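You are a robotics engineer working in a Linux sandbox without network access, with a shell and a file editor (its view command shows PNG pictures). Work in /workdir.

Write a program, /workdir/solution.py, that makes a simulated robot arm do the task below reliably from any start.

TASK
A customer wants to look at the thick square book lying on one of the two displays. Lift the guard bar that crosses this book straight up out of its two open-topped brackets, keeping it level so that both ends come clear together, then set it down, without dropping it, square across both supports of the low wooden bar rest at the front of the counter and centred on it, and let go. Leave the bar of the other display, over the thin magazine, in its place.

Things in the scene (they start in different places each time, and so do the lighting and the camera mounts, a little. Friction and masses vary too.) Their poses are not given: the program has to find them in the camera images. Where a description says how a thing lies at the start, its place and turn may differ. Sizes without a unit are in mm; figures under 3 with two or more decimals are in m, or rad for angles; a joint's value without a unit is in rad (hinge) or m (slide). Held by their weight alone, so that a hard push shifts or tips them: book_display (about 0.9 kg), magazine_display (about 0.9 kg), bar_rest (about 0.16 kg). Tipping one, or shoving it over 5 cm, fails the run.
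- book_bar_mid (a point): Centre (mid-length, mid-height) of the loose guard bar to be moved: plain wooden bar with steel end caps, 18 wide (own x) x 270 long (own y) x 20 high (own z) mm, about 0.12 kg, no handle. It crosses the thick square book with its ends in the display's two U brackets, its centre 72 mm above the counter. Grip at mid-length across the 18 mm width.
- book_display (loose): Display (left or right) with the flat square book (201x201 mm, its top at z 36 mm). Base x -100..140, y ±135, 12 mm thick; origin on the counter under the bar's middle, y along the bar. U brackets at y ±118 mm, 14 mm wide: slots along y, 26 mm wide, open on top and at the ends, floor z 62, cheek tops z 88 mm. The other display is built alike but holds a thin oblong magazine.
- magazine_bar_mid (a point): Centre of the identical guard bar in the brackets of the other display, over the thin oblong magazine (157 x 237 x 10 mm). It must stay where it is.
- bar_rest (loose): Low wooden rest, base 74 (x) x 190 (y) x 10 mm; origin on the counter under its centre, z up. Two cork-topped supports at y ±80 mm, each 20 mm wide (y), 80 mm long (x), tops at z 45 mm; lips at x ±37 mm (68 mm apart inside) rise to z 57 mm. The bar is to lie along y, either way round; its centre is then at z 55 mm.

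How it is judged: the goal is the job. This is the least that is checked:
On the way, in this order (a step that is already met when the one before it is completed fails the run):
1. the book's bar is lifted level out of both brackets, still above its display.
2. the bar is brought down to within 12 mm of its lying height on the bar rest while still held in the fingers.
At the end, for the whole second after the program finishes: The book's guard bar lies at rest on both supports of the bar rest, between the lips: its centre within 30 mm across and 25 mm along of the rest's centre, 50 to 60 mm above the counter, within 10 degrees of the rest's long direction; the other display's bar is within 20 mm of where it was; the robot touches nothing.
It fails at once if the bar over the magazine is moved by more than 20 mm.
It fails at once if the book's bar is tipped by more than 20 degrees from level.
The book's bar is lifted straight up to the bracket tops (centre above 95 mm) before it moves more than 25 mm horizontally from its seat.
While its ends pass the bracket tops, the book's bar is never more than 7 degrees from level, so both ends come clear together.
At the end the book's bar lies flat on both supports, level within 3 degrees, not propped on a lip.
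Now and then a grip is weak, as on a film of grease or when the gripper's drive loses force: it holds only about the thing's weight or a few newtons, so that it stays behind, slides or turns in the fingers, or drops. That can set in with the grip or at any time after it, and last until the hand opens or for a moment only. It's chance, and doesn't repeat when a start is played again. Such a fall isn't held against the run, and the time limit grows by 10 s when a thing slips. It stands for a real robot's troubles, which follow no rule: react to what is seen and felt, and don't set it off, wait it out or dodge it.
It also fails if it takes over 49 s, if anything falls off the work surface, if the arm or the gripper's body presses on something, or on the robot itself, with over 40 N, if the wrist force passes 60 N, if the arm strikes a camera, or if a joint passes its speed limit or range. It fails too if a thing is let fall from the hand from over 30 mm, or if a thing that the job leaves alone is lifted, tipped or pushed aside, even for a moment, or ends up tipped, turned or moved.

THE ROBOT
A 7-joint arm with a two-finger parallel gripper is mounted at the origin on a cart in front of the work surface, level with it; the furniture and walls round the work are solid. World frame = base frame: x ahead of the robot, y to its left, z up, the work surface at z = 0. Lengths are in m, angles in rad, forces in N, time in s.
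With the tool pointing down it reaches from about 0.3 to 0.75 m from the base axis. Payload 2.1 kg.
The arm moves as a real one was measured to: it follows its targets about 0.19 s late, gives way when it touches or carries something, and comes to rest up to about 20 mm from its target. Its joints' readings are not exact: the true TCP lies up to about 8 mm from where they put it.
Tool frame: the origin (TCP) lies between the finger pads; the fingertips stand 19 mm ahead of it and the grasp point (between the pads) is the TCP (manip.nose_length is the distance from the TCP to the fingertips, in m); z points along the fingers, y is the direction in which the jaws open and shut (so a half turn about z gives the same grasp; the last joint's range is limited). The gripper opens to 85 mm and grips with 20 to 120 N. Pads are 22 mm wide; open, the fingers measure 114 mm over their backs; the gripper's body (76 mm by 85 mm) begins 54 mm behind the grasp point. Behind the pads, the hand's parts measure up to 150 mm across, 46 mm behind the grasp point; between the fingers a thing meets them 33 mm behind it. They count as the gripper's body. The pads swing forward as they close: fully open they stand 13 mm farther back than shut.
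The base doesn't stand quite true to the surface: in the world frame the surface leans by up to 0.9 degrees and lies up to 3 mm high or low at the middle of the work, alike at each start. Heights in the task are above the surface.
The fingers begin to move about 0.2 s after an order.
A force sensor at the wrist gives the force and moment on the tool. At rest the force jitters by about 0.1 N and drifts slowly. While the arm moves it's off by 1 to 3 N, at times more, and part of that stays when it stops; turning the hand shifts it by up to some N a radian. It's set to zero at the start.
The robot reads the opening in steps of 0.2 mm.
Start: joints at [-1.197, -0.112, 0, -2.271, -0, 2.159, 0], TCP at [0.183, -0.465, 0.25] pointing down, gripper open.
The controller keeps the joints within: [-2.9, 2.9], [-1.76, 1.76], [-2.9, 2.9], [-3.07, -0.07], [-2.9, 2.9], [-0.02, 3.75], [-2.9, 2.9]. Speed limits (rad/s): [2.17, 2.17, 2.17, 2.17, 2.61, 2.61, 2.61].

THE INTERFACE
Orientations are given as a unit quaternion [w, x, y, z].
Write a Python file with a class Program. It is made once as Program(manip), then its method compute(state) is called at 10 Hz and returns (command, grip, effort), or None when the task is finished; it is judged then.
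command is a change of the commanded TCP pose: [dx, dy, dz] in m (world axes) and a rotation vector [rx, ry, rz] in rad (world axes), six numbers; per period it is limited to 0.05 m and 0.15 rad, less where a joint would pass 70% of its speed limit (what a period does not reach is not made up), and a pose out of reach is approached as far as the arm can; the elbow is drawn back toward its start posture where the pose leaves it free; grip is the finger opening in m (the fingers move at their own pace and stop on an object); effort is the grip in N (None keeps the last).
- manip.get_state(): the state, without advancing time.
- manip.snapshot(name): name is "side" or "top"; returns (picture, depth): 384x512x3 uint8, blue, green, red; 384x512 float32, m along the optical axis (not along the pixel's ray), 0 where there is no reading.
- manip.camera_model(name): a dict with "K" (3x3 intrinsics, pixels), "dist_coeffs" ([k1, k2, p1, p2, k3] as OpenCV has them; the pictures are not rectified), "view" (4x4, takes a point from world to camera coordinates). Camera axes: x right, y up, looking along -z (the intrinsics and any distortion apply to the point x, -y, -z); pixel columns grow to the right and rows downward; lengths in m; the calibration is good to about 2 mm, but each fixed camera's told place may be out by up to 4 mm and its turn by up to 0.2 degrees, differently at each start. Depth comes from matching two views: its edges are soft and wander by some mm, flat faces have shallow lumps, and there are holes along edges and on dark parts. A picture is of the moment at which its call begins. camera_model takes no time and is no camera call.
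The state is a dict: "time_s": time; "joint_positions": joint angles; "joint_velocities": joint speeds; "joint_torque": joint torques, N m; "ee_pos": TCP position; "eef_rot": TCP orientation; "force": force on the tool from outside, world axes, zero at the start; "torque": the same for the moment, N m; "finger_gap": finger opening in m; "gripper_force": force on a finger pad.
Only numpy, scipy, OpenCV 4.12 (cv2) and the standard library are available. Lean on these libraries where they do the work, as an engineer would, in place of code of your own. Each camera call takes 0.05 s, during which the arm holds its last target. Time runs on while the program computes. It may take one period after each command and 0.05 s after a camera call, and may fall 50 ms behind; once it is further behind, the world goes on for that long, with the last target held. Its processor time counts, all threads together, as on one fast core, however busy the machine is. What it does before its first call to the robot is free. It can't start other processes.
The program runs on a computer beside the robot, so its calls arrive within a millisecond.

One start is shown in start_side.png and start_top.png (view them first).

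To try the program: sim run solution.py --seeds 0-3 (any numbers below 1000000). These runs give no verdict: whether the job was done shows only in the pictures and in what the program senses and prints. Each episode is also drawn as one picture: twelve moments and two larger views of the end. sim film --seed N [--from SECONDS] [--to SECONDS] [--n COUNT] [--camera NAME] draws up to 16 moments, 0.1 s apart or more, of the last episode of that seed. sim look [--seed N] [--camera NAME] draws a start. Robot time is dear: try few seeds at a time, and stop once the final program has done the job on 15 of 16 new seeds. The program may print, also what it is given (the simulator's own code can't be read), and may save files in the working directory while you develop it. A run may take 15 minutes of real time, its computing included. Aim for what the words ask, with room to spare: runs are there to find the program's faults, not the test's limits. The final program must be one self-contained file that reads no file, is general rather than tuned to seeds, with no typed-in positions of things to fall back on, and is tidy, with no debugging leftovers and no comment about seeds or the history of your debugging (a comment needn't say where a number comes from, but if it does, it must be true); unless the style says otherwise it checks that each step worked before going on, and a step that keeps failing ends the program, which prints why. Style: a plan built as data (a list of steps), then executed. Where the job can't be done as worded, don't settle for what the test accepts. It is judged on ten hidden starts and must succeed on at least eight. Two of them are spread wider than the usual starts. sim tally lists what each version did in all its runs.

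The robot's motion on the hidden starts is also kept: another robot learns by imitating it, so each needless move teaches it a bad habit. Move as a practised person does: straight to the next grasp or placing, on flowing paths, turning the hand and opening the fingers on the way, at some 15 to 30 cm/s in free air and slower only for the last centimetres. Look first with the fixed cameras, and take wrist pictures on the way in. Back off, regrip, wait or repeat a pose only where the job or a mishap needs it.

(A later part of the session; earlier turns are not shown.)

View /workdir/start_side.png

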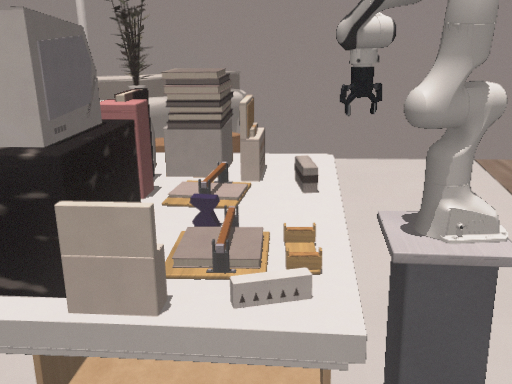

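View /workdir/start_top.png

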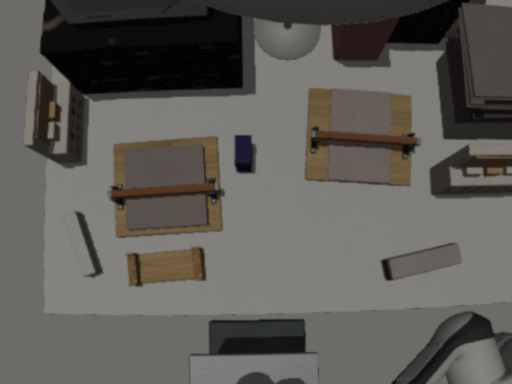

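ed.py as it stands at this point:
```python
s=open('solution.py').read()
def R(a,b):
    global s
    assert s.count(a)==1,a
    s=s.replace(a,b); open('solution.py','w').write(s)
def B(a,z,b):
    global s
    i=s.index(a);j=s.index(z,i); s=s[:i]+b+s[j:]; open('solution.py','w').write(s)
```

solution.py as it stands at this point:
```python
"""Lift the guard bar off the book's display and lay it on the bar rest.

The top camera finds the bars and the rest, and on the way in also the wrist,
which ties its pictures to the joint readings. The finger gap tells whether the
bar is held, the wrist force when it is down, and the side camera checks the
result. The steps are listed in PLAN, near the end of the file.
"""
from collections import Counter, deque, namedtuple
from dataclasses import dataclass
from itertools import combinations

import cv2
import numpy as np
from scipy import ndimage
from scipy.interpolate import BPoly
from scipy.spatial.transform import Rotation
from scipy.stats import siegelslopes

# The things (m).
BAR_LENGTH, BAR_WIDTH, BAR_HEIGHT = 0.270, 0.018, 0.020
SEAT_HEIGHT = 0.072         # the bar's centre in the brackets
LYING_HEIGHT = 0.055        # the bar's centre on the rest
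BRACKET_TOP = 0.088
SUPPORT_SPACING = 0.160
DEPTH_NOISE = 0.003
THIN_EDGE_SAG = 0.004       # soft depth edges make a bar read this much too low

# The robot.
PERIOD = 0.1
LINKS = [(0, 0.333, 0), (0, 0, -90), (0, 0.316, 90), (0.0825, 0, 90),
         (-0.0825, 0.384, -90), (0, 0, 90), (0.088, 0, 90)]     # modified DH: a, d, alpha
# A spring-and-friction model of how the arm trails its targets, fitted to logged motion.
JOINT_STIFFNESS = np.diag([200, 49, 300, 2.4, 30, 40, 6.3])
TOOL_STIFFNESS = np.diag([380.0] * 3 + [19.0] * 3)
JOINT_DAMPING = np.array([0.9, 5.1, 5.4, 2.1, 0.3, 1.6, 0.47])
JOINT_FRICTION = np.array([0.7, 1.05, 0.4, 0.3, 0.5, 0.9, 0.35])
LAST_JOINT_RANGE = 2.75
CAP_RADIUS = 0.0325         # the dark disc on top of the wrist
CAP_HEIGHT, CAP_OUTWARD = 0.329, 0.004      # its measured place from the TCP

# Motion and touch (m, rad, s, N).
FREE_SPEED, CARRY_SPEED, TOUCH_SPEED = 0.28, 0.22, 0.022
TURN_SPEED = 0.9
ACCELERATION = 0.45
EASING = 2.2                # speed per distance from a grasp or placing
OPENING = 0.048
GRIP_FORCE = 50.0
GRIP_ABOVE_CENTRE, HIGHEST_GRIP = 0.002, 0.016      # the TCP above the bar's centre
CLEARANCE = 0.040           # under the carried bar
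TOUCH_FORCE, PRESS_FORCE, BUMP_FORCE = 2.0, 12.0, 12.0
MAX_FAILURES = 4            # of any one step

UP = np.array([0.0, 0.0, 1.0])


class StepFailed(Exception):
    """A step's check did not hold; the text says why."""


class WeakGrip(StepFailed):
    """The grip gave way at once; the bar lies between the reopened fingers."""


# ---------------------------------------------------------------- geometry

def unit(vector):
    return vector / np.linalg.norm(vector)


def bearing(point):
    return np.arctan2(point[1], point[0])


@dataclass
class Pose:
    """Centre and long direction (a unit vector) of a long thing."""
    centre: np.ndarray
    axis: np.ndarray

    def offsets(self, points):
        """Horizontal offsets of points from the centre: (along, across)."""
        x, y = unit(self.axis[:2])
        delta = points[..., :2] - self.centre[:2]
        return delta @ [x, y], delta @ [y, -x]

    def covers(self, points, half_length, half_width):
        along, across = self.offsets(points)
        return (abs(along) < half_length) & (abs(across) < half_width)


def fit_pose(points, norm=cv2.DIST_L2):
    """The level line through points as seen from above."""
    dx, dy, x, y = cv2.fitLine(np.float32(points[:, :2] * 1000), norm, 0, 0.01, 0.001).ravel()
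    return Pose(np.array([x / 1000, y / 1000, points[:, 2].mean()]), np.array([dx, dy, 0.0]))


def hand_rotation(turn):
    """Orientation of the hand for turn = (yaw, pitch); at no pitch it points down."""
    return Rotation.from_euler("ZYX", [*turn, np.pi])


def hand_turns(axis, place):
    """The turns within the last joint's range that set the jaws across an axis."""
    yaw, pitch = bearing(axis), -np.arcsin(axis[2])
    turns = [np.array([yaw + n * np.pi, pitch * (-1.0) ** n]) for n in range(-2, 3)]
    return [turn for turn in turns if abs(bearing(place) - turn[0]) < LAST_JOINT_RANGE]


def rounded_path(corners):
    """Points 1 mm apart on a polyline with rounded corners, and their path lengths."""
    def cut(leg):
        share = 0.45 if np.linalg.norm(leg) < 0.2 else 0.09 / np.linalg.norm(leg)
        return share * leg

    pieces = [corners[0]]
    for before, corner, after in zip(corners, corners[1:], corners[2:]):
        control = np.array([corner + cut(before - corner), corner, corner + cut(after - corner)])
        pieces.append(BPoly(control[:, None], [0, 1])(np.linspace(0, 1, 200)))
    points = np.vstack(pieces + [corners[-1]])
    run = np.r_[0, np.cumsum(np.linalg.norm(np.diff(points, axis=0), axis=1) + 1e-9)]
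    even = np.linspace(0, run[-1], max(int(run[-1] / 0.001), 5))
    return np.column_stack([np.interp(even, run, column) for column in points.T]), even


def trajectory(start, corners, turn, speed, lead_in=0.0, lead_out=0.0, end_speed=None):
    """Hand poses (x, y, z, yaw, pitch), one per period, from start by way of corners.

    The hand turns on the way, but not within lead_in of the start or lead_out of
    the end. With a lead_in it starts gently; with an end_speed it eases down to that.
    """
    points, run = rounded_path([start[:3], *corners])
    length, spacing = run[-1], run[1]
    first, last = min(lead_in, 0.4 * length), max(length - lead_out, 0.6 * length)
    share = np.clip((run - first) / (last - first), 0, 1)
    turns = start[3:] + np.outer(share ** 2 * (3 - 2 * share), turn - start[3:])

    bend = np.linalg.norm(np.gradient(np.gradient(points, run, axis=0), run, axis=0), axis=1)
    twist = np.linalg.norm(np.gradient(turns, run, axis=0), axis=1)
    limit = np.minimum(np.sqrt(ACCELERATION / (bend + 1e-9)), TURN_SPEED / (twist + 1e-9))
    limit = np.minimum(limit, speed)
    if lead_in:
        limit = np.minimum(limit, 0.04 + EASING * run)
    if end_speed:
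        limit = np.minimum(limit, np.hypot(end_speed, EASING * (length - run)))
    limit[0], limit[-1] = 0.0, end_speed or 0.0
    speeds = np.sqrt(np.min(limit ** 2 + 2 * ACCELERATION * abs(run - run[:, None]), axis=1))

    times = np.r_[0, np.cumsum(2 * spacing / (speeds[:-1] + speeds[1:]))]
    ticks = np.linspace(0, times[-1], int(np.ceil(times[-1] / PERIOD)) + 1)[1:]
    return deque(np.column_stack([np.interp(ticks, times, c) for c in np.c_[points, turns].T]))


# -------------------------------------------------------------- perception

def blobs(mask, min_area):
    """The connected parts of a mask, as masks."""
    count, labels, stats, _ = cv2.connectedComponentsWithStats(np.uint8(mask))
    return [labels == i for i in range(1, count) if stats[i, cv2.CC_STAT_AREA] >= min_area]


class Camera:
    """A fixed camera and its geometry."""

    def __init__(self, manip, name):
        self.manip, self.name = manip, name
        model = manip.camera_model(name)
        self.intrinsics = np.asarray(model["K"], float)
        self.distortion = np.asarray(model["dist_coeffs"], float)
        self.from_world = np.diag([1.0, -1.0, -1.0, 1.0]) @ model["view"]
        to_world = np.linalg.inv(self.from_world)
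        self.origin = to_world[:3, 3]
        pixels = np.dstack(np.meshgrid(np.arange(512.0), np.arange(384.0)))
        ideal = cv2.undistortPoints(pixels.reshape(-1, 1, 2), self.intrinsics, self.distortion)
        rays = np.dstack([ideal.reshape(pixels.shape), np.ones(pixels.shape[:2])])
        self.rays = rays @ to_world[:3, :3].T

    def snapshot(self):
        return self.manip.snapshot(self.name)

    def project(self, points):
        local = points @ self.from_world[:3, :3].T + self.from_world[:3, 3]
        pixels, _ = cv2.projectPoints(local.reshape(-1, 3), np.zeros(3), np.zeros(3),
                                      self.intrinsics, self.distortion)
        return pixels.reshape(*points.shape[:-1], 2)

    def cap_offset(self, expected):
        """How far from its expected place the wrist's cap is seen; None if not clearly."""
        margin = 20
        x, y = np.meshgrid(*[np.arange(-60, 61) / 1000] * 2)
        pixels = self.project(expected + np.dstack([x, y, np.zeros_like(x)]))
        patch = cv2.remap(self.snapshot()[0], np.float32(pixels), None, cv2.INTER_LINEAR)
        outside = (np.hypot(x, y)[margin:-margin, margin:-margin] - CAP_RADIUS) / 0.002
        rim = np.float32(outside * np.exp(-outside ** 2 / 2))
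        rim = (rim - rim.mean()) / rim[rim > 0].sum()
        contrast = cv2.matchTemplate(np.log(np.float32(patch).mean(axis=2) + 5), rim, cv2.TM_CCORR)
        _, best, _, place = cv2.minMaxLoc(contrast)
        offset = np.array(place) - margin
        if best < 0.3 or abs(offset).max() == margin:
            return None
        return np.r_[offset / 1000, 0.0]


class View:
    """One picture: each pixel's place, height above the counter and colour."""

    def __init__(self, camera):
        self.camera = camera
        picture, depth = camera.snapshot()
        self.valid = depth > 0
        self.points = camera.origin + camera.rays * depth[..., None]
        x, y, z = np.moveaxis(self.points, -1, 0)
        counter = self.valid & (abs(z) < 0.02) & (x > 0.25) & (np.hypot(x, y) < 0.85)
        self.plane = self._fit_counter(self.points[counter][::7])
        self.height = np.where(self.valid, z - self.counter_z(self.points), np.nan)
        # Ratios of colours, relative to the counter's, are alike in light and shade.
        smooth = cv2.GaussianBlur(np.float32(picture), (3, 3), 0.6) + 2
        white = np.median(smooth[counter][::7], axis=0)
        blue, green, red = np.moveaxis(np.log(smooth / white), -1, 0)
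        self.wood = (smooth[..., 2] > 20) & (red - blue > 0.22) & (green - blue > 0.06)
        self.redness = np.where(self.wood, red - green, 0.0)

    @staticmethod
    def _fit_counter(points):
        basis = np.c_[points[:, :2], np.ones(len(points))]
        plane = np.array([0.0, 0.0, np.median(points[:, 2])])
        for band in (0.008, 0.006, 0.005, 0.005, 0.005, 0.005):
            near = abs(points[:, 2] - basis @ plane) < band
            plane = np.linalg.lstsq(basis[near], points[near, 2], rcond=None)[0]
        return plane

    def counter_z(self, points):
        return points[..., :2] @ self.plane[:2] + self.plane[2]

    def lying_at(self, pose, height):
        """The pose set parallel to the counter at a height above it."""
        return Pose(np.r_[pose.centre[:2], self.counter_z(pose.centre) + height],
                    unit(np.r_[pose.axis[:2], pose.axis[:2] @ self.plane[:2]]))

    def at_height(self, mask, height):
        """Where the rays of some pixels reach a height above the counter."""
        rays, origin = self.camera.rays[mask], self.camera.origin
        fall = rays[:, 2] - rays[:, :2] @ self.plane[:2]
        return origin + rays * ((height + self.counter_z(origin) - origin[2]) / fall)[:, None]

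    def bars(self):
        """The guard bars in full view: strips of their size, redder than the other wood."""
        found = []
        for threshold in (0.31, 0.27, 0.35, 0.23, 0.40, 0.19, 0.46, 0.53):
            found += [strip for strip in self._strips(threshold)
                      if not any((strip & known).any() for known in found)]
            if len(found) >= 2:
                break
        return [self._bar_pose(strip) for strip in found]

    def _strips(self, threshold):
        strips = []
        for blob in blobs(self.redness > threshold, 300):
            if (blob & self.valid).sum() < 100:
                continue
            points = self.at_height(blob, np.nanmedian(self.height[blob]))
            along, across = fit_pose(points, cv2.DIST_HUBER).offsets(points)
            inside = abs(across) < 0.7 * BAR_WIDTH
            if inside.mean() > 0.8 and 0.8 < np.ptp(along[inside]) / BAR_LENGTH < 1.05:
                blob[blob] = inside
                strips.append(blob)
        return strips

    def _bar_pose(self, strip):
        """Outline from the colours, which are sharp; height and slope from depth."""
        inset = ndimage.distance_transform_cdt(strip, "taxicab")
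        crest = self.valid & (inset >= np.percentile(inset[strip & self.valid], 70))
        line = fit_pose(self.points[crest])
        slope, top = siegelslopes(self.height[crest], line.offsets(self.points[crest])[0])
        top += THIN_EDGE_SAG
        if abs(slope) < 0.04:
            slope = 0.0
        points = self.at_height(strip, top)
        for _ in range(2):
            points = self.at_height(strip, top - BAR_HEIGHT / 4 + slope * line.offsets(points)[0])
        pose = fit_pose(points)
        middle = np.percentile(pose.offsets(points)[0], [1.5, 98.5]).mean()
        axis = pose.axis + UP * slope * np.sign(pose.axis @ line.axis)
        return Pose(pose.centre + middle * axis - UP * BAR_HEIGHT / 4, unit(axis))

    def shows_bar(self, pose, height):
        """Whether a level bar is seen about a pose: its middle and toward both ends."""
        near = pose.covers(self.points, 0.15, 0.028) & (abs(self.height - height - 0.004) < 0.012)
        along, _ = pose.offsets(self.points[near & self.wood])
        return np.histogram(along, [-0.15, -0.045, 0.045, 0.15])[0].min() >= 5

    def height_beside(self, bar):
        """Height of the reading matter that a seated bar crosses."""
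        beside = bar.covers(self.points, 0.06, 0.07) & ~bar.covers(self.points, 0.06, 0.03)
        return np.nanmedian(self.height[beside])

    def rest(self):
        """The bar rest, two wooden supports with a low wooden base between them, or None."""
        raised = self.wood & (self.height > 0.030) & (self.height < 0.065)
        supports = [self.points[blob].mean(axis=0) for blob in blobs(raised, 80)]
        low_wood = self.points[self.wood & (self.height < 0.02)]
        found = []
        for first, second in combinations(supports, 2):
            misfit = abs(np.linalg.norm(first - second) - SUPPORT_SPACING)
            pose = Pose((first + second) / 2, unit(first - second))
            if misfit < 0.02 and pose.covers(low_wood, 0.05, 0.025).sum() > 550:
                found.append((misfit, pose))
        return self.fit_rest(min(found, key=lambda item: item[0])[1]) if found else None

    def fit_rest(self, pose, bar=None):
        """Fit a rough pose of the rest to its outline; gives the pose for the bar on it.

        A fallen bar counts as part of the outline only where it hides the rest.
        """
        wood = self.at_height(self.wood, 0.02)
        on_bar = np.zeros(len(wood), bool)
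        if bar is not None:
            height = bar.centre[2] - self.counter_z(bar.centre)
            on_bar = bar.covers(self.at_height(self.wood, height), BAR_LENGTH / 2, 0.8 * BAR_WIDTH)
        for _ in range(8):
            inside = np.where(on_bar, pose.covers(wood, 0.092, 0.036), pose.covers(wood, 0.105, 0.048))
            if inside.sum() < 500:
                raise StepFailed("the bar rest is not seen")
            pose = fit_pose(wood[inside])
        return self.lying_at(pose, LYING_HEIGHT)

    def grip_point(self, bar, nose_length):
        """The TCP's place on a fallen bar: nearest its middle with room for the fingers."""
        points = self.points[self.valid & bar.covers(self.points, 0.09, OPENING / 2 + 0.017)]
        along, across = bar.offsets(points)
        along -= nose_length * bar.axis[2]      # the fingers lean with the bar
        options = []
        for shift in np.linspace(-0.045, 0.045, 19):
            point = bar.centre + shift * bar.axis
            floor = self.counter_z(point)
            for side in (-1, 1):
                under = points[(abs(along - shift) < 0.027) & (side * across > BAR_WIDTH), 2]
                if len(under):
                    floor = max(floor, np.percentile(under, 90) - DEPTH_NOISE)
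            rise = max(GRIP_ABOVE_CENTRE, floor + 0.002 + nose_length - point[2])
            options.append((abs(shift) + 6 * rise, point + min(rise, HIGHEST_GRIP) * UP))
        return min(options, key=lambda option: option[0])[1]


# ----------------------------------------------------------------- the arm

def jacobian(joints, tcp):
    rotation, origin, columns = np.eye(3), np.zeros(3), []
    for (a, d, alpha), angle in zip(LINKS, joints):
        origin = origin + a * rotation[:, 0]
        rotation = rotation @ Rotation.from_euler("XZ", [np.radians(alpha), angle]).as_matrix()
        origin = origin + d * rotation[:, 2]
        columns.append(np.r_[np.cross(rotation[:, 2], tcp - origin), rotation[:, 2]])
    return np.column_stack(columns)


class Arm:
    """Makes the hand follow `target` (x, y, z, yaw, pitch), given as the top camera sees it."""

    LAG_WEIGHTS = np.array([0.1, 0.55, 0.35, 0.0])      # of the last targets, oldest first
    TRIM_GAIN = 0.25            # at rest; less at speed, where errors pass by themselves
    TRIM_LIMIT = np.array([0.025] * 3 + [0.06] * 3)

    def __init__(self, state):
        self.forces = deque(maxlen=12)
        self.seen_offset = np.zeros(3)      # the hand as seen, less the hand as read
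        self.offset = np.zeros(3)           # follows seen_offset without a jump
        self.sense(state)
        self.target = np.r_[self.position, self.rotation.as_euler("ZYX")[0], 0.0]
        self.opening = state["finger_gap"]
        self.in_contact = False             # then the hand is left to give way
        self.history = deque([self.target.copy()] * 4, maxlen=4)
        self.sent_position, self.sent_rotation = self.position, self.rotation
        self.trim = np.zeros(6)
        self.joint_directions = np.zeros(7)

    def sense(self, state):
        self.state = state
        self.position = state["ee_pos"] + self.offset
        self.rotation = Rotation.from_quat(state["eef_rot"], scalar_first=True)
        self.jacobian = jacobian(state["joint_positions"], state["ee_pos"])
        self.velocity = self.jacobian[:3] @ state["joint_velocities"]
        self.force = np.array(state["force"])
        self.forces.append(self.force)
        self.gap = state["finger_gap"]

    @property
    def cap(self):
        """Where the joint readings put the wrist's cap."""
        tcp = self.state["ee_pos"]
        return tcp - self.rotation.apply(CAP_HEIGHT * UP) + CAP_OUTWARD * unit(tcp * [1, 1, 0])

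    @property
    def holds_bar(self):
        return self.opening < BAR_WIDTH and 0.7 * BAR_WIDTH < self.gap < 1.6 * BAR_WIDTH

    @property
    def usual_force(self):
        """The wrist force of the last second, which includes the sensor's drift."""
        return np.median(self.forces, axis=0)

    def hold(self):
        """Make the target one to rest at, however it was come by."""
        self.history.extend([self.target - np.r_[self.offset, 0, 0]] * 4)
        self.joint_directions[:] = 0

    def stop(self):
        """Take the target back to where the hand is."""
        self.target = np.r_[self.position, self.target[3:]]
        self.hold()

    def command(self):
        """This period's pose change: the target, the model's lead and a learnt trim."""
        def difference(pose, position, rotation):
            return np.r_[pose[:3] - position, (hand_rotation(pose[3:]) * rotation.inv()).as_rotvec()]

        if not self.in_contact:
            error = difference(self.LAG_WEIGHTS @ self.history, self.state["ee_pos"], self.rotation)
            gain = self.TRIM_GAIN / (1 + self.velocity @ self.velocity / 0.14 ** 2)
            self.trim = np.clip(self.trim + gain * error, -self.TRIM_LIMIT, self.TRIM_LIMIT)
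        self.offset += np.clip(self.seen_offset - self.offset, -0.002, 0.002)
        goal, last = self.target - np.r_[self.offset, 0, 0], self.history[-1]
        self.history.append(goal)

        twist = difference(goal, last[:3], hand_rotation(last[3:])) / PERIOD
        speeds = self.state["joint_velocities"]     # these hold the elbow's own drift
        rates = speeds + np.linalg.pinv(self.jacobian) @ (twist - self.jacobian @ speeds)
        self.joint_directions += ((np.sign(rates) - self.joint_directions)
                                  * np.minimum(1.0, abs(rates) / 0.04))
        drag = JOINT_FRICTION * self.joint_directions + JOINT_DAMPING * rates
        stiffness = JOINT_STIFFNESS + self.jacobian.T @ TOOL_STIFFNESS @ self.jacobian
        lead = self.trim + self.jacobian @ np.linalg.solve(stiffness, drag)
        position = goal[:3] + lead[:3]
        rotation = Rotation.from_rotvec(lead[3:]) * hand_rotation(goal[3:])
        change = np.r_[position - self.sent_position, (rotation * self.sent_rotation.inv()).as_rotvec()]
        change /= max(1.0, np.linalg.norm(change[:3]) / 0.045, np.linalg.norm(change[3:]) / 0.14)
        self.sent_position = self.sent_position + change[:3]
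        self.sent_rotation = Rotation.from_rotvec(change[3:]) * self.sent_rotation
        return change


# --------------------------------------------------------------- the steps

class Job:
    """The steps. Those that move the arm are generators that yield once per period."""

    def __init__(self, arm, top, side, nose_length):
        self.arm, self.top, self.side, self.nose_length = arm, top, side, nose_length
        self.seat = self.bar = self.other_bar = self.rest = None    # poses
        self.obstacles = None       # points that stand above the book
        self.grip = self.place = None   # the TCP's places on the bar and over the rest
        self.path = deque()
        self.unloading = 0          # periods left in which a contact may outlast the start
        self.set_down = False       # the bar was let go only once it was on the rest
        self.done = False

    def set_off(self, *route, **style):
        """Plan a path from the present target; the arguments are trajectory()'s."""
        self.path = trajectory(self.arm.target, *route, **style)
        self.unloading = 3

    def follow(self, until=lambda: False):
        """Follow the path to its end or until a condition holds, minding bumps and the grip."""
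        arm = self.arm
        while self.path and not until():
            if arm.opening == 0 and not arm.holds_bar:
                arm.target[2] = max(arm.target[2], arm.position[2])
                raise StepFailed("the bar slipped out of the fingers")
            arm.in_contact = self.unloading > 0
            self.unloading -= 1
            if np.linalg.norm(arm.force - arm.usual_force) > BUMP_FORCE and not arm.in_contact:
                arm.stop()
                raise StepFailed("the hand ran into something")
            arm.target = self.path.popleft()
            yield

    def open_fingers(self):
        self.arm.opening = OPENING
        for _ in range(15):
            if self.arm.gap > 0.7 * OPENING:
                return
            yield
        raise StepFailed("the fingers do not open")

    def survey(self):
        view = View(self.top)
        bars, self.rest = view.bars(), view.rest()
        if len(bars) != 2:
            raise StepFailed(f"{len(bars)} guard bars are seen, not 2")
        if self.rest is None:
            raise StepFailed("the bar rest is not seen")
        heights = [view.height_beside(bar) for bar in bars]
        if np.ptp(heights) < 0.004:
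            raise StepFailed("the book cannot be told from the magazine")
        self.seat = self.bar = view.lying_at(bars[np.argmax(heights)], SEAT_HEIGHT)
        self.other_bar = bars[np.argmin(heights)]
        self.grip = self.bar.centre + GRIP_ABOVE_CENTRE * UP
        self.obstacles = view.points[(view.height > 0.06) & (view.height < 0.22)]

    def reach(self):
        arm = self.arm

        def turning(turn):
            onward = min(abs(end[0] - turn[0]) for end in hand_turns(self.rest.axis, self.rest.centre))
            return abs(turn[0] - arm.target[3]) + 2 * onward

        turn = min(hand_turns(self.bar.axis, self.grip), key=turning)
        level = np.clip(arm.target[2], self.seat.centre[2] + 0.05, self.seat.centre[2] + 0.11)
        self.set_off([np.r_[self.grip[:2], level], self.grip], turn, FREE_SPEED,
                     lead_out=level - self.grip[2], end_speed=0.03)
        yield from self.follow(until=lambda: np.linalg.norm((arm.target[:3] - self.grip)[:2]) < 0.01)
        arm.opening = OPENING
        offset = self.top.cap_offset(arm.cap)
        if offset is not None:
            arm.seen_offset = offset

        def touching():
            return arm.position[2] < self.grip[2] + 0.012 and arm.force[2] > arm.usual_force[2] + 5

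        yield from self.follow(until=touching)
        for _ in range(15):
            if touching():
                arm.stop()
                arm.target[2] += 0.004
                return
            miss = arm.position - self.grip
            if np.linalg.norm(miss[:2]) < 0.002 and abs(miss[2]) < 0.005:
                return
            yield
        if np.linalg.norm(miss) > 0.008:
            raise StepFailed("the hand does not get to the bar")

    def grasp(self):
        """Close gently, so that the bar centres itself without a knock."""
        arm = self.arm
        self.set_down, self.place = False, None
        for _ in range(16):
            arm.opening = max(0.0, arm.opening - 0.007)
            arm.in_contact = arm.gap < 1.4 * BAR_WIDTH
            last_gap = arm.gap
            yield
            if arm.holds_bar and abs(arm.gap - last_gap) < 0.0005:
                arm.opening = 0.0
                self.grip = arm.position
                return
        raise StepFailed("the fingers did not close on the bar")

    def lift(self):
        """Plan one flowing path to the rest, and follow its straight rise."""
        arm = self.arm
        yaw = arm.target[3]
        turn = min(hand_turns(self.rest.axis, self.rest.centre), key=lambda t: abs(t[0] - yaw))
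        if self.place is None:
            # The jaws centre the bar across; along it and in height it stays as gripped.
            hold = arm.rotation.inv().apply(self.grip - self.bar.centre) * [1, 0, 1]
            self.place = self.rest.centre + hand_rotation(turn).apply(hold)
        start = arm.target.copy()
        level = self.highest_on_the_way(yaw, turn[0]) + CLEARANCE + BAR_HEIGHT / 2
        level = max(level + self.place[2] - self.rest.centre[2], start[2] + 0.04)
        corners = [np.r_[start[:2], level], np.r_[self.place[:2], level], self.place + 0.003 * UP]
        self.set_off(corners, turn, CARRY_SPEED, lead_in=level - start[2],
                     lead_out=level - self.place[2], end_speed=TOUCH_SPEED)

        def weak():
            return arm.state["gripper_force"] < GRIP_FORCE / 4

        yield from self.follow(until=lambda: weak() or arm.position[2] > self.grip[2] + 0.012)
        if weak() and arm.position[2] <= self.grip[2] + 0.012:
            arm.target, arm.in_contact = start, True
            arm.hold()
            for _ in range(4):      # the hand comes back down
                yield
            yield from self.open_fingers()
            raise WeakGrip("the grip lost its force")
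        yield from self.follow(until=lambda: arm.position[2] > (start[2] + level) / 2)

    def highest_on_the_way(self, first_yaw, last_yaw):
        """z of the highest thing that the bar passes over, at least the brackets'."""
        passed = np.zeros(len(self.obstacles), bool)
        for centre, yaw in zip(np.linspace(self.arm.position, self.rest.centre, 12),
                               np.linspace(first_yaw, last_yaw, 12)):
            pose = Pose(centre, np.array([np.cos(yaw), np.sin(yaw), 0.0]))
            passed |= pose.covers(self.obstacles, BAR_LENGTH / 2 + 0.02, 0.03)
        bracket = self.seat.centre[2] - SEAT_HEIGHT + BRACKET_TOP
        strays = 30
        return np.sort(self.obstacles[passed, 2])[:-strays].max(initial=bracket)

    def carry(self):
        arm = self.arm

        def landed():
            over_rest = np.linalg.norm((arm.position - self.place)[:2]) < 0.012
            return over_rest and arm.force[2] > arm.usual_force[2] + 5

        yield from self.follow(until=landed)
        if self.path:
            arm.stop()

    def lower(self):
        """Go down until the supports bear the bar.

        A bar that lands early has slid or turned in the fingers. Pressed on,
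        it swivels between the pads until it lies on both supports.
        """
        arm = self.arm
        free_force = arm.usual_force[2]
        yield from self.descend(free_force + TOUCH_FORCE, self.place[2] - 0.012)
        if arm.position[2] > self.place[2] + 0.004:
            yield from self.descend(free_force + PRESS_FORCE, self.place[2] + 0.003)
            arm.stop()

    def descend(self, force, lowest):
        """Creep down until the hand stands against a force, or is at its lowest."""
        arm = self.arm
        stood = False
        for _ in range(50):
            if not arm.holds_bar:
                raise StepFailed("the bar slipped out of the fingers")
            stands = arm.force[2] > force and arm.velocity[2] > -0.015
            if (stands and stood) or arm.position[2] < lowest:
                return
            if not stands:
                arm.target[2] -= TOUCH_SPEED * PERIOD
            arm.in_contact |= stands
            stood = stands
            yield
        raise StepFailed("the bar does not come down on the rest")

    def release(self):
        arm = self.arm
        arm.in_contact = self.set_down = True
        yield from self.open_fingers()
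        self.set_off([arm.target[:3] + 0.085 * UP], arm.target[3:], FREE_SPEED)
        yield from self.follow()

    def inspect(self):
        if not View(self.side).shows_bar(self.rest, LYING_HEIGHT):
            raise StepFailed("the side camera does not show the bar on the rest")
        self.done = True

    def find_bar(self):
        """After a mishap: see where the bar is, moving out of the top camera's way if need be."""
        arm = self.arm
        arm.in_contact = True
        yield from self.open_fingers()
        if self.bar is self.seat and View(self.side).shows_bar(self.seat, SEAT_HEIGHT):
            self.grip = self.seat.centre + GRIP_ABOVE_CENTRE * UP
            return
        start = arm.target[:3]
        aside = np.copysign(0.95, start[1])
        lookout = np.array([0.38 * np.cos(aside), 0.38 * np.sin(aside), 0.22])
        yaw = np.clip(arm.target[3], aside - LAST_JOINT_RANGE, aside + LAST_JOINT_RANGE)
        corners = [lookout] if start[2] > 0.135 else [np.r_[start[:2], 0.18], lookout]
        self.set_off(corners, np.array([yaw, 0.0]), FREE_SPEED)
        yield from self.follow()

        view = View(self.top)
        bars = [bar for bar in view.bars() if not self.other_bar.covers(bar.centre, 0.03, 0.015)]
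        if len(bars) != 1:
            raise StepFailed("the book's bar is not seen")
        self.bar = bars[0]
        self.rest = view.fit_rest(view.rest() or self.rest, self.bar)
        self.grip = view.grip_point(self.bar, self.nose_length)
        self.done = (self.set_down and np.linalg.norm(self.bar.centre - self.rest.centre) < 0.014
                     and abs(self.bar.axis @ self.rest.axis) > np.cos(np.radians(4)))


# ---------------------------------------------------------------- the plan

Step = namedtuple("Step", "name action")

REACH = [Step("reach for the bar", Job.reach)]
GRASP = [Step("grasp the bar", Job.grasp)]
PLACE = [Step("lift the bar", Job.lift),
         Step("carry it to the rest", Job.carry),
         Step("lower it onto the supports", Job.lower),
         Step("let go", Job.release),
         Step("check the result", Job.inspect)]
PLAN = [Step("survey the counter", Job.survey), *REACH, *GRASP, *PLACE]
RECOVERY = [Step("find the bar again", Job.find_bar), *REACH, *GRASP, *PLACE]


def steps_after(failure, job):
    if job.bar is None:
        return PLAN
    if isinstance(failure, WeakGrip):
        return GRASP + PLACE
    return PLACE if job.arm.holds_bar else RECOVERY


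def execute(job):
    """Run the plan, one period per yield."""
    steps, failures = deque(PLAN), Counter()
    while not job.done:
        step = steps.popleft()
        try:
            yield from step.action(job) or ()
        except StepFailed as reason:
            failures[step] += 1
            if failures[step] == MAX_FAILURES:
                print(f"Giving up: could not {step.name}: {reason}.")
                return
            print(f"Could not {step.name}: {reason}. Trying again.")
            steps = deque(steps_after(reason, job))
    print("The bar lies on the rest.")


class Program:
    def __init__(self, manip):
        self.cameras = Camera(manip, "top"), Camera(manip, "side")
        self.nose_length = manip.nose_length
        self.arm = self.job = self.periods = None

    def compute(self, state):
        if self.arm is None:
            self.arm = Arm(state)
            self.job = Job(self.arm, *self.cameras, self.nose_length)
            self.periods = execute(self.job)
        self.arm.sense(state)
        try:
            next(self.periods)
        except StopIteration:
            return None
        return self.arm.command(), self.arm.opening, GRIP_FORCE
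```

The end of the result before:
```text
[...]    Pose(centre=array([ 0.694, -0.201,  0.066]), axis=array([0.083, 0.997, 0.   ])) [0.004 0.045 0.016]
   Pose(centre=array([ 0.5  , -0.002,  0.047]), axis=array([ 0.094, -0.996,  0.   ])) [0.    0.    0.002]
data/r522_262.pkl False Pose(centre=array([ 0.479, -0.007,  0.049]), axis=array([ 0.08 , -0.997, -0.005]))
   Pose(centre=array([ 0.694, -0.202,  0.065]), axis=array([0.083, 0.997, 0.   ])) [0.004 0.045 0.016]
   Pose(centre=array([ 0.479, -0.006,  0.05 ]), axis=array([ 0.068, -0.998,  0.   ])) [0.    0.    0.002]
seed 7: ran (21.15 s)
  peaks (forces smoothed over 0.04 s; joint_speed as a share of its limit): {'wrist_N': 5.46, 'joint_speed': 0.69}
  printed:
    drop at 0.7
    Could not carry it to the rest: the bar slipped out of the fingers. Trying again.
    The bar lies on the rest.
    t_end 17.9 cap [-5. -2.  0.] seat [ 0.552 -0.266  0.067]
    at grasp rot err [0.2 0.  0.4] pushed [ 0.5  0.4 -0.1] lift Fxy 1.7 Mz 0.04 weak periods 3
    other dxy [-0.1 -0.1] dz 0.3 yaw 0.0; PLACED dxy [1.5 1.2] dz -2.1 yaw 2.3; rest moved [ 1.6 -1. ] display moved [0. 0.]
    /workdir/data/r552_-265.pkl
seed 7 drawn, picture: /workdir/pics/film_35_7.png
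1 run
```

```bash
cd /workdir; cat > t7.py <<'E'
import pickle,numpy as np
from solution import *
np.set_printoptions(precision=4,suppress=True,linewidth=200)
class M:
    def __init__(s,d,p): s.d=d;s.p=p
    def camera_model(s,n): return s.d[n+'_m']
    def snapshot(s,n): return s.p
for f in('r552_-265','r636_267','r522_262','r644_167'):
    d=pickle.load(open(f'data/{f}.pkl','rb')); V=lambda p:View(Camera(M(d,p[3]),p[1])); r0=V(d['pics'][0]).rest(); print(f,r0)
    for p in [p for p in d['pics'] if p[0]=='find_bar' and p[1]=='top']+[d['pics'][-1]]:
        v=V(p); b=min(v.bars(),key=lambda b:np.linalg.norm(b.centre-r0.centre)); print('   ',v.fit_rest(v.rest() or r0,b))
    for l in d['log']:
        if abs(l[1]['joint_velocities']).max()>1.3: print(l[0],l[1]['time_s'],l[1]['joint_velocities'])
E
python3 t7.py
```

```text
r552_-265 Pose(centre=array([0.4357, 0.1224, 0.0526]), axis=array([0.1699, 0.9854, 0.007 ]))
    Pose(centre=array([0.4368, 0.1226, 0.0526]), axis=array([0.1743, 0.9847, 0.0072]))
    Pose(centre=array([0.4384, 0.1217, 0.0525]), axis=array([0.1457, 0.9893, 0.0068]))
carry 14.85 [ 0.0002 -0.0996  0.5914 -0.0698 -1.1917  0.0231  1.7016]
carry 14.95 [ 0.0408  0.0068  0.6233 -0.0017 -1.1105 -0.0093  1.6715]
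r636_267 Pose(centre=array([ 0.4392, -0.1021,  0.0501]), axis=array([0.0914, 0.9958, 0.0072]))
    Pose(centre=array([ 0.4386, -0.1025,  0.0499]), axis=array([0.082 , 0.9966, 0.0074]))
    Pose(centre=array([ 0.4384, -0.1022,  0.05  ]), axis=array([0.0797, 0.9968, 0.0066]))
r522_262 Pose(centre=array([ 0.4789, -0.0068,  0.0492]), axis=array([ 0.0797, -0.9968, -0.0048]))
    Pose(centre=array([ 0.4782, -0.0061,  0.049 ]), axis=array([ 0.07  , -0.9975, -0.004 ]))
    Pose(centre=array([ 0.4791, -0.0069,  0.0488]), axis=array([ 0.0778, -0.997 , -0.0035]))
r644_167 Pose(centre=array([ 0.4939, -0.1762,  0.0463]), axis=array([ 0.1219, -0.9925, -0.0062]))
    Pose(centre=array([ 0.4949, -0.176 ,  0.0465]), axis=array([ 0.1147, -0.9934, -0.0054]))
    Pose(centre=array([ 0.4951, -0.176 ,  0.0466]), axis=array([ 0.1125, -0.9936, -0.006 ]))
```

```bash
cd /workdir; python3 - <<'E'
from ed import *
R("< 0.027) & (side","< 0.031) & (side")
R("np.gradient(turns, run, axis=0), axis=1)","np.gradient(turns / TURN_SPEEDS, run, axis=0), axis=1)")
R("TURN_SPEED / (twist","1 / (twist")
R("TURN_SPEED = 0.9","TURN_SPEEDS = np.array([0.9, 0.35])     # yaw, pitch")
R('''                arm.opening = 0.0
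                self.grip''','''                if arm.gap > BAR_HEIGHT + 0.001:
                    yield from self.open_fingers()
                    raise StepFailed("the fingers do not lie flat on the bar")
                arm.opening = 0.0
                self.grip''')
R("    def hold(self):\n        \"\"\"Make the target one to rest at, however it was come by.\"\"\"\n","    def rest_at(self, pose):\n        \"\"\"Break off the motion and make a nearby pose the target.\"\"\"\n        self.target = pose\n")
R("        self.target = np.r_[self.position, self.target[3:]]\n        self.hold()\n","        self.rest_at(np.r_[self.position, self.target[3:]])\n")
R("            arm.target, arm.in_contact = start, True\n            arm.hold()\n","            arm.rest_at(start)\n            arm.in_contact = True\n")
E
sed -n '/^class Arm/,$p' solution.py; cat solution.py tail.py f1.py > dev1.py; sim run dev1.py --seeds 12-15
```

```text
class Arm:
    """Makes the hand follow `target` (x, y, z, yaw, pitch), given as the top camera sees it."""

    LAG_WEIGHTS = np.array([0.1, 0.55, 0.35, 0.0])      # of the last targets, oldest first
    TRIM_GAIN = 0.25            # at rest; less at speed, where errors pass by themselves
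    TRIM_LIMIT = np.array([0.025] * 3 + [0.06] * 3)

    def __init__(self, state):
        self.forces = deque(maxlen=12)
        self.seen_offset = np.zeros(3)      # the hand as seen, less the hand as read
        self.offset = np.zeros(3)           # follows seen_offset without a jump
        self.sense(state)
        self.target = np.r_[self.position, self.rotation.as_euler("ZYX")[0], 0.0]
        self.opening = state["finger_gap"]
        self.in_contact = False             # then the hand is left to give way
        self.history = deque([self.target.copy()] * 4, maxlen=4)
        self.sent_position, self.sent_rotation = self.position, self.rotation
        self.trim = np.zeros(6)
        self.joint_directions = np.zeros(7)

    def sense(self, state):
        self.state = state
        self.position = state["ee_pos"] + self.offset
        self.rotation = Rotation.from_quat(state["eef_rot"], scalar_first=True)
        self.jacobian = jacobian(state["joint_positions"], state["ee_pos"])
        self.velocity = self.jacobian[:3] @ state["joint_velocities"]
        self.force = np.array(state["force"])
        self.forces.append(self.force)
        self.gap = state["finger_gap"]

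    @property
    def cap(self):
        """Where the joint readings put the wrist's cap."""
        tcp = self.state["ee_pos"]
        return tcp - self.rotation.apply(CAP_HEIGHT * UP) + CAP_OUTWARD * unit(tcp * [1, 1, 0])

    @property
    def holds_bar(self):
        return self.opening < BAR_WIDTH and 0.7 * BAR_WIDTH < self.gap < 1.6 * BAR_WIDTH

    @property
    def usual_force(self):
        """The wrist force of the last second, which includes the sensor's drift."""
        return np.median(self.forces, axis=0)

    def rest_at(self, pose):
        """Break off the motion and make a nearby pose the target."""
        self.target = pose
        self.history.extend([self.target - np.r_[self.offset, 0, 0]] * 4)
        self.joint_directions[:] = 0

    def stop(self):
        """Take the target back to where the hand is."""
        self.rest_at(np.r_[self.position, self.target[3:]])

    def command(self):
        """This period's pose change: the target, the model's lead and a learnt trim."""
        def difference(pose, position, rotation):
            return np.r_[pose[:3] - position, (hand_rotation(pose[3:]) * rotation.inv()).as_rotvec()]

        if not self.in_contact:
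            error = difference(self.LAG_WEIGHTS @ self.history, self.state["ee_pos"], self.rotation)
            gain = self.TRIM_GAIN / (1 + self.velocity @ self.velocity / 0.14 ** 2)
            self.trim = np.clip(self.trim + gain * error, -self.TRIM_LIMIT, self.TRIM_LIMIT)
        self.offset += np.clip(self.seen_offset - self.offset, -0.002, 0.002)
        goal, last = self.target - np.r_[self.offset, 0, 0], self.history[-1]
        self.history.append(goal)

        twist = difference(goal, last[:3], hand_rotation(last[3:])) / PERIOD
        speeds = self.state["joint_velocities"]     # these hold the elbow's own drift
        rates = speeds + np.linalg.pinv(self.jacobian) @ (twist - self.jacobian @ speeds)
        self.joint_directions += ((np.sign(rates) - self.joint_directions)
                                  * np.minimum(1.0, abs(rates) / 0.04))
        drag = JOINT_FRICTION * self.joint_directions + JOINT_DAMPING * rates
        stiffness = JOINT_STIFFNESS + self.jacobian.T @ TOOL_STIFFNESS @ self.jacobian
        lead = self.trim + self.jacobian @ np.linalg.solve(stiffness, drag)
        position = goal[:3] + lead[:3]
        rotation = Rotation.from_rotvec(lead[3:]) * hand_rotation(goal[3:])
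        change = np.r_[position - self.sent_position, (rotation * self.sent_rotation.inv()).as_rotvec()]
        change /= max(1.0, np.linalg.norm(change[:3]) / 0.045, np.linalg.norm(change[3:]) / 0.14)
        self.sent_position = self.sent_position + change[:3]
        self.sent_rotation = Rotation.from_rotvec(change[3:]) * self.sent_rotation
        return change


# --------------------------------------------------------------- the steps

class Job:
    """The steps. Those that move the arm are generators that yield once per period."""

    def __init__(self, arm, top, side, nose_length):
        self.arm, self.top, self.side, self.nose_length = arm, top, side, nose_length
        self.seat = self.bar = self.other_bar = self.rest = None    # poses
        self.obstacles = None       # points that stand above the book
        self.grip = self.place = None   # the TCP's places on the bar and over the rest
        self.path = deque()
        self.unloading = 0          # periods left in which a contact may outlast the start
        self.set_down = False       # the bar was let go only once it was on the rest
        self.done = False

    def set_off(self, *route, **style):
        """Plan a path from the present target; the arguments are trajectory()'s."""
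        self.path = trajectory(self.arm.target, *route, **style)
        self.unloading = 3

    def follow(self, until=lambda: False):
        """Follow the path to its end or until a condition holds, minding bumps and the grip."""
        arm = self.arm
        while self.path and not until():
            if arm.opening == 0 and not arm.holds_bar:
                arm.target[2] = max(arm.target[2], arm.position[2])
                raise StepFailed("the bar slipped out of the fingers")
            arm.in_contact = self.unloading > 0
            self.unloading -= 1
            if np.linalg.norm(arm.force - arm.usual_force) > BUMP_FORCE and not arm.in_contact:
                arm.stop()
                raise StepFailed("the hand ran into something")
            arm.target = self.path.popleft()
            yield

    def open_fingers(self):
        self.arm.opening = OPENING
        for _ in range(15):
            if self.arm.gap > 0.7 * OPENING:
                return
            yield
        raise StepFailed("the fingers do not open")

    def survey(self):
        view = View(self.top)
        bars, self.rest = view.bars(), view.rest()
        if len(bars) != 2:
            raise StepFailed(f"{len(bars)} guard bars are seen, not 2")
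        if self.rest is None:
            raise StepFailed("the bar rest is not seen")
        heights = [view.height_beside(bar) for bar in bars]
        if np.ptp(heights) < 0.004:
            raise StepFailed("the book cannot be told from the magazine")
        self.seat = self.bar = view.lying_at(bars[np.argmax(heights)], SEAT_HEIGHT)
        self.other_bar = bars[np.argmin(heights)]
        self.grip = self.bar.centre + GRIP_ABOVE_CENTRE * UP
        self.obstacles = view.points[(view.height > 0.06) & (view.height < 0.22)]

    def reach(self):
        arm = self.arm

        def turning(turn):
            onward = min(abs(end[0] - turn[0]) for end in hand_turns(self.rest.axis, self.rest.centre))
            return abs(turn[0] - arm.target[3]) + 2 * onward

        turn = min(hand_turns(self.bar.axis, self.grip), key=turning)
        level = np.clip(arm.target[2], self.seat.centre[2] + 0.05, self.seat.centre[2] + 0.11)
        self.set_off([np.r_[self.grip[:2], level], self.grip], turn, FREE_SPEED,
                     lead_out=level - self.grip[2], end_speed=0.03)
        yield from self.follow(until=lambda: np.linalg.norm((arm.target[:3] - self.grip)[:2]) < 0.01)
        arm.opening = OPENING
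        offset = self.top.cap_offset(arm.cap)
        if offset is not None:
            arm.seen_offset = offset

        def touching():
            return arm.position[2] < self.grip[2] + 0.012 and arm.force[2] > arm.usual_force[2] + 5

        yield from self.follow(until=touching)
        for _ in range(15):
            if touching():
                arm.stop()
                arm.target[2] += 0.004
                return
            miss = arm.position - self.grip
            if np.linalg.norm(miss[:2]) < 0.002 and abs(miss[2]) < 0.005:
                return
            yield
        if np.linalg.norm(miss) > 0.008:
            raise StepFailed("the hand does not get to the bar")

    def grasp(self):
        """Close gently, so that the bar centres itself without a knock."""
        arm = self.arm
        self.set_down, self.place = False, None
        for _ in range(16):
            arm.opening = max(0.0, arm.opening - 0.007)
            arm.in_contact = arm.gap < 1.4 * BAR_WIDTH
            last_gap = arm.gap
            yield
            if arm.holds_bar and abs(arm.gap - last_gap) < 0.0005:
                if arm.gap > BAR_HEIGHT + 0.001:
                    yield from self.open_fingers()
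                    raise StepFailed("the fingers do not lie flat on the bar")
                arm.opening = 0.0
                self.grip = arm.position
                return
        raise StepFailed("the fingers did not close on the bar")

    def lift(self):
        """Plan one flowing path to the rest, and follow its straight rise."""
        arm = self.arm
        yaw = arm.target[3]
        turn = min(hand_turns(self.rest.axis, self.rest.centre), key=lambda t: abs(t[0] - yaw))
        if self.place is None:
            # The jaws centre the bar across; along it and in height it stays as gripped.
            hold = arm.rotation.inv().apply(self.grip - self.bar.centre) * [1, 0, 1]
            self.place = self.rest.centre + hand_rotation(turn).apply(hold)
        start = arm.target.copy()
        level = self.highest_on_the_way(yaw, turn[0]) + CLEARANCE + BAR_HEIGHT / 2
        level = max(level + self.place[2] - self.rest.centre[2], start[2] + 0.04)
        corners = [np.r_[start[:2], level], np.r_[self.place[:2], level], self.place + 0.003 * UP]
        self.set_off(corners, turn, CARRY_SPEED, lead_in=level - start[2],
                     lead_out=level - self.place[2], end_speed=TOUCH_SPEED)

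        def weak():
            return arm.state["gripper_force"] < GRIP_FORCE / 4

        yield from self.follow(until=lambda: weak() or arm.position[2] > self.grip[2] + 0.012)
        if weak() and arm.position[2] <= self.grip[2] + 0.012:
            arm.rest_at(start)
            arm.in_contact = True
            for _ in range(4):      # the hand comes back down
                yield
            yield from self.open_fingers()
            raise WeakGrip("the grip lost its force")
        yield from self.follow(until=lambda: arm.position[2] > (start[2] + level) / 2)

    def highest_on_the_way(self, first_yaw, last_yaw):
        """z of the highest thing that the bar passes over, at least the brackets'."""
        passed = np.zeros(len(self.obstacles), bool)
        for centre, yaw in zip(np.linspace(self.arm.position, self.rest.centre, 12),
                               np.linspace(first_yaw, last_yaw, 12)):
            pose = Pose(centre, np.array([np.cos(yaw), np.sin(yaw), 0.0]))
            passed |= pose.covers(self.obstacles, BAR_LENGTH / 2 + 0.02, 0.03)
        bracket = self.seat.centre[2] - SEAT_HEIGHT + BRACKET_TOP
        strays = 30
        return np.sort(self.obstacles[passed, 2])[:-strays].max(initial=bracket)

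    def carry(self):
        arm = self.arm

        def landed():
            over_rest = np.linalg.norm((arm.position - self.place)[:2]) < 0.012
            return over_rest and arm.force[2] > arm.usual_force[2] + 5

        yield from self.follow(until=landed)
        if self.path:
            arm.stop()

    def lower(self):
        """Go down until the supports bear the bar.

        A bar that lands early has slid or turned in the fingers. Pressed on,
        it swivels between the pads until it lies on both supports.
        """
        arm = self.arm
        free_force = arm.usual_force[2]
        yield from self.descend(free_force + TOUCH_FORCE, self.place[2] - 0.012)
        if arm.position[2] > self.place[2] + 0.004:
            yield from self.descend(free_force + PRESS_FORCE, self.place[2] + 0.003)
            arm.stop()

    def descend(self, force, lowest):
        """Creep down until the hand stands against a force, or is at its lowest."""
        arm = self.arm
        stood = False
        for _ in range(50):
            if not arm.holds_bar:
                raise StepFailed("the bar slipped out of the fingers")
            stands = arm.force[2] > force and arm.velocity[2] > -0.015
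            if (stands and stood) or arm.position[2] < lowest:
                return
            if not stands:
                arm.target[2] -= TOUCH_SPEED * PERIOD
            arm.in_contact |= stands
            stood = stands
            yield
        raise StepFailed("the bar does not come down on the rest")

    def release(self):
        arm = self.arm
        arm.in_contact = self.set_down = True
        yield from self.open_fingers()
        self.set_off([arm.target[:3] + 0.085 * UP], arm.target[3:], FREE_SPEED)
        yield from self.follow()

    def inspect(self):
        if not View(self.side).shows_bar(self.rest, LYING_HEIGHT):
            raise StepFailed("the side camera does not show the bar on the rest")
        self.done = True

    def find_bar(self):
        """After a mishap: see where the bar is, moving out of the top camera's way if need be."""
        arm = self.arm
        arm.in_contact = True
        yield from self.open_fingers()
        if self.bar is self.seat and View(self.side).shows_bar(self.seat, SEAT_HEIGHT):
            self.grip = self.seat.centre + GRIP_ABOVE_CENTRE * UP
            return
        start = arm.target[:3]
        aside = np.copysign(0.95, start[1])
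        lookout = np.array([0.38 * np.cos(aside), 0.38 * np.sin(aside), 0.22])
        yaw = np.clip(arm.target[3], aside - LAST_JOINT_RANGE, aside + LAST_JOINT_RANGE)
        corners = [lookout] if start[2] > 0.135 else [np.r_[start[:2], 0.18], lookout]
        self.set_off(corners, np.array([yaw, 0.0]), FREE_SPEED)
        yield from self.follow()

        view = View(self.top)
        bars = [bar for bar in view.bars() if not self.other_bar.covers(bar.centre, 0.03, 0.015)]
        if len(bars) != 1:
            raise StepFailed("the book's bar is not seen")
        self.bar = bars[0]
        self.rest = view.fit_rest(view.rest() or self.rest, self.bar)
        self.grip = view.grip_point(self.bar, self.nose_length)
        self.done = (self.set_down and np.linalg.norm(self.bar.centre - self.rest.centre) < 0.014
                     and abs(self.bar.axis @ self.rest.axis) > np.cos(np.radians(4)))


# ---------------------------------------------------------------- the plan

Step = namedtuple("Step", "name action")

REACH = [Step("reach for the bar", Job.reach)]
GRASP = [Step("grasp the bar", Job.grasp)]
PLACE = [Step("lift the bar", Job.lift),
         Step("carry it to the rest", Job.carry),
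         Step("lower it onto the supports", Job.lower),
         Step("let go", Job.release),
         Step("check the result", Job.inspect)]
PLAN = [Step("survey the counter", Job.survey), *REACH, *GRASP, *PLACE]
RECOVERY = [Step("find the bar again", Job.find_bar), *REACH, *GRASP, *PLACE]


def steps_after(failure, job):
    if job.bar is None:
        return PLAN
    if isinstance(failure, WeakGrip):
        return GRASP + PLACE
    return PLACE if job.arm.holds_bar else RECOVERY


def execute(job):
    """Run the plan, one period per yield."""
    steps, failures = deque(PLAN), Counter()
    while not job.done:
        step = steps.popleft()
        try:
            yield from step.action(job) or ()
        except StepFailed as reason:
            failures[step] += 1
            if failures[step] == MAX_FAILURES:
                print(f"Giving up: could not {step.name}: {reason}.")
                return
            print(f"Could not {step.name}: {reason}. Trying again.")
            steps = deque(steps_after(reason, job))
    print("The bar lies on the rest.")


class Program:
    def __init__(self, manip):
        self.cameras = Camera(manip, "top"), Camera(manip, "side")
        self.nose_length = manip.nose_length
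        self.arm = self.job = self.periods = None

    def compute(self, state):
        if self.arm is None:
            self.arm = Arm(state)
            self.job = Job(self.arm, *self.cameras, self.nose_length)
            self.periods = execute(self.job)
        self.arm.sense(state)
        try:
            next(self.periods)
        except StopIteration:
            return None
        return self.arm.command(), self.arm.opening, GRIP_FORCE
seed 12: ran (20.51 s, 0.06 s of it while the program computed)
  peaks (forces smoothed over 0.04 s; joint_speed as a share of its limit): {'wrist_N': 10.37, 'joint_speed': 0.41}
  printed:
    drop at 0.15673009952297434
    Could not carry it to the rest: the bar slipped out of the fingers. Trying again.
    The bar lies on the rest.
    t_end 17.0 cap [-6.  4.  0.] seat [ 0.547 -0.276  0.065]
    at grasp rot err [0.2 0.  0.5] pushed [ 0.6  0.3 -0.1] lift Fxy 1.1 Mz 0.07 weak periods 3
    other dxy [-0.2 -0.2] dz 0.7 yaw -0.0; PLACED dxy [ 1.6 -2.8] dz 0.2 yaw 0.5; rest moved [0.5 0.1] display moved [ 1.  -2.7]
    /workdir/data/r546_-276.pkl
seed 13: ran (21.81 s, 0.06 s of it while the program computed)
  peaks (forces smoothed over 0.04 s; joint_speed as a share of its limit): {'wrist_N': 7.38, 'joint_speed': 0.36}
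  printed:
    drop at 0.3874740120018032
    Could not carry it to the rest: the bar slipped out of the fingers. Trying again.
    The bar lies on the rest.
    t_end 18.6 cap [-3.  0.  0.] seat [ 0.637 -0.232  0.073]
    at grasp rot err [0.  0.1 0.2] pushed [ 0.3 -0.1 -0. ] lift Fxy 2.0 Mz 0.05 weak periods 3
    other dxy [0.1 0.1] dz -0.6 yaw -0.0; PLACED dxy [-0.5  0.6] dz -1.1 yaw 0.1; rest moved [ 0.2 -0.1] display moved [ 0.  -0.1]
    /workdir/data/r637_-232.pkl
seed 14: ran (21.71 s, 0.06 s of it while the program computed)
  peaks (forces smoothed over 0.04 s; joint_speed as a share of its limit): {'wrist_N': 7.95, 'joint_speed': 0.33}
  printed:
    drop at 0.3647884696638357
    Could not carry it to the rest: the bar slipped out of the fingers. Trying again.
    The bar lies on the rest.
    t_end 18.4 cap [-5.  4.  0.] seat [ 0.649 -0.178  0.07 ]
    at grasp rot err [-0.   0.1  0. ] pushed [ 0.2  0.1 -0.2] lift Fxy 1.4 Mz 0.08 weak periods 3
    other dxy [0.  0.1] dz 0.1 yaw -0.1; PLACED dxy [-2.1 -1.5] dz 1.2 yaw 0.3; rest moved [ 0.3 -0.4] display moved [-0.   0.1]
    /workdir/data/r648_-178.pkl
seed 15: ran (21.81 s, 0.06 s of it while the program computed)
  peaks (forces smoothed over 0.04 s; joint_speed as a share of its limit): {'wrist_N': 7.02, 'joint_speed': 0.43}
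  printed:
    drop at 0.7329872468353642
    Could not carry it to the rest: the bar slipped out of the fingers. Trying again.
    The bar lies on the rest.
    t_end 18.6 cap [-6.  0.  0.] seat [0.573 0.143 0.072]
    at grasp rot err [-0.   0.1  0.2] pushed [ 0.4 -1.  -0.2] lift Fxy 1.5 Mz 0.04 weak periods 3
    other dxy [0.2 1.2] dz -0.7 yaw 0.1; PLACED dxy [-1.   1.2] dz -1.6 yaw 1.2; rest moved [ 0.8 -1.4] display moved [-0.  0.]
    /workdir/data/r572_143.pkl
seed 12 drawn, picture: /workdir/pics/film_39_12.png
seed 13 drawn, picture: /workdir/pics/film_39_13.png
seed 14 drawn, picture: /workdir/pics/film_39_14.png
seed 15 drawn, picture: /workdir/pics/film_39_15.png
4 run
```

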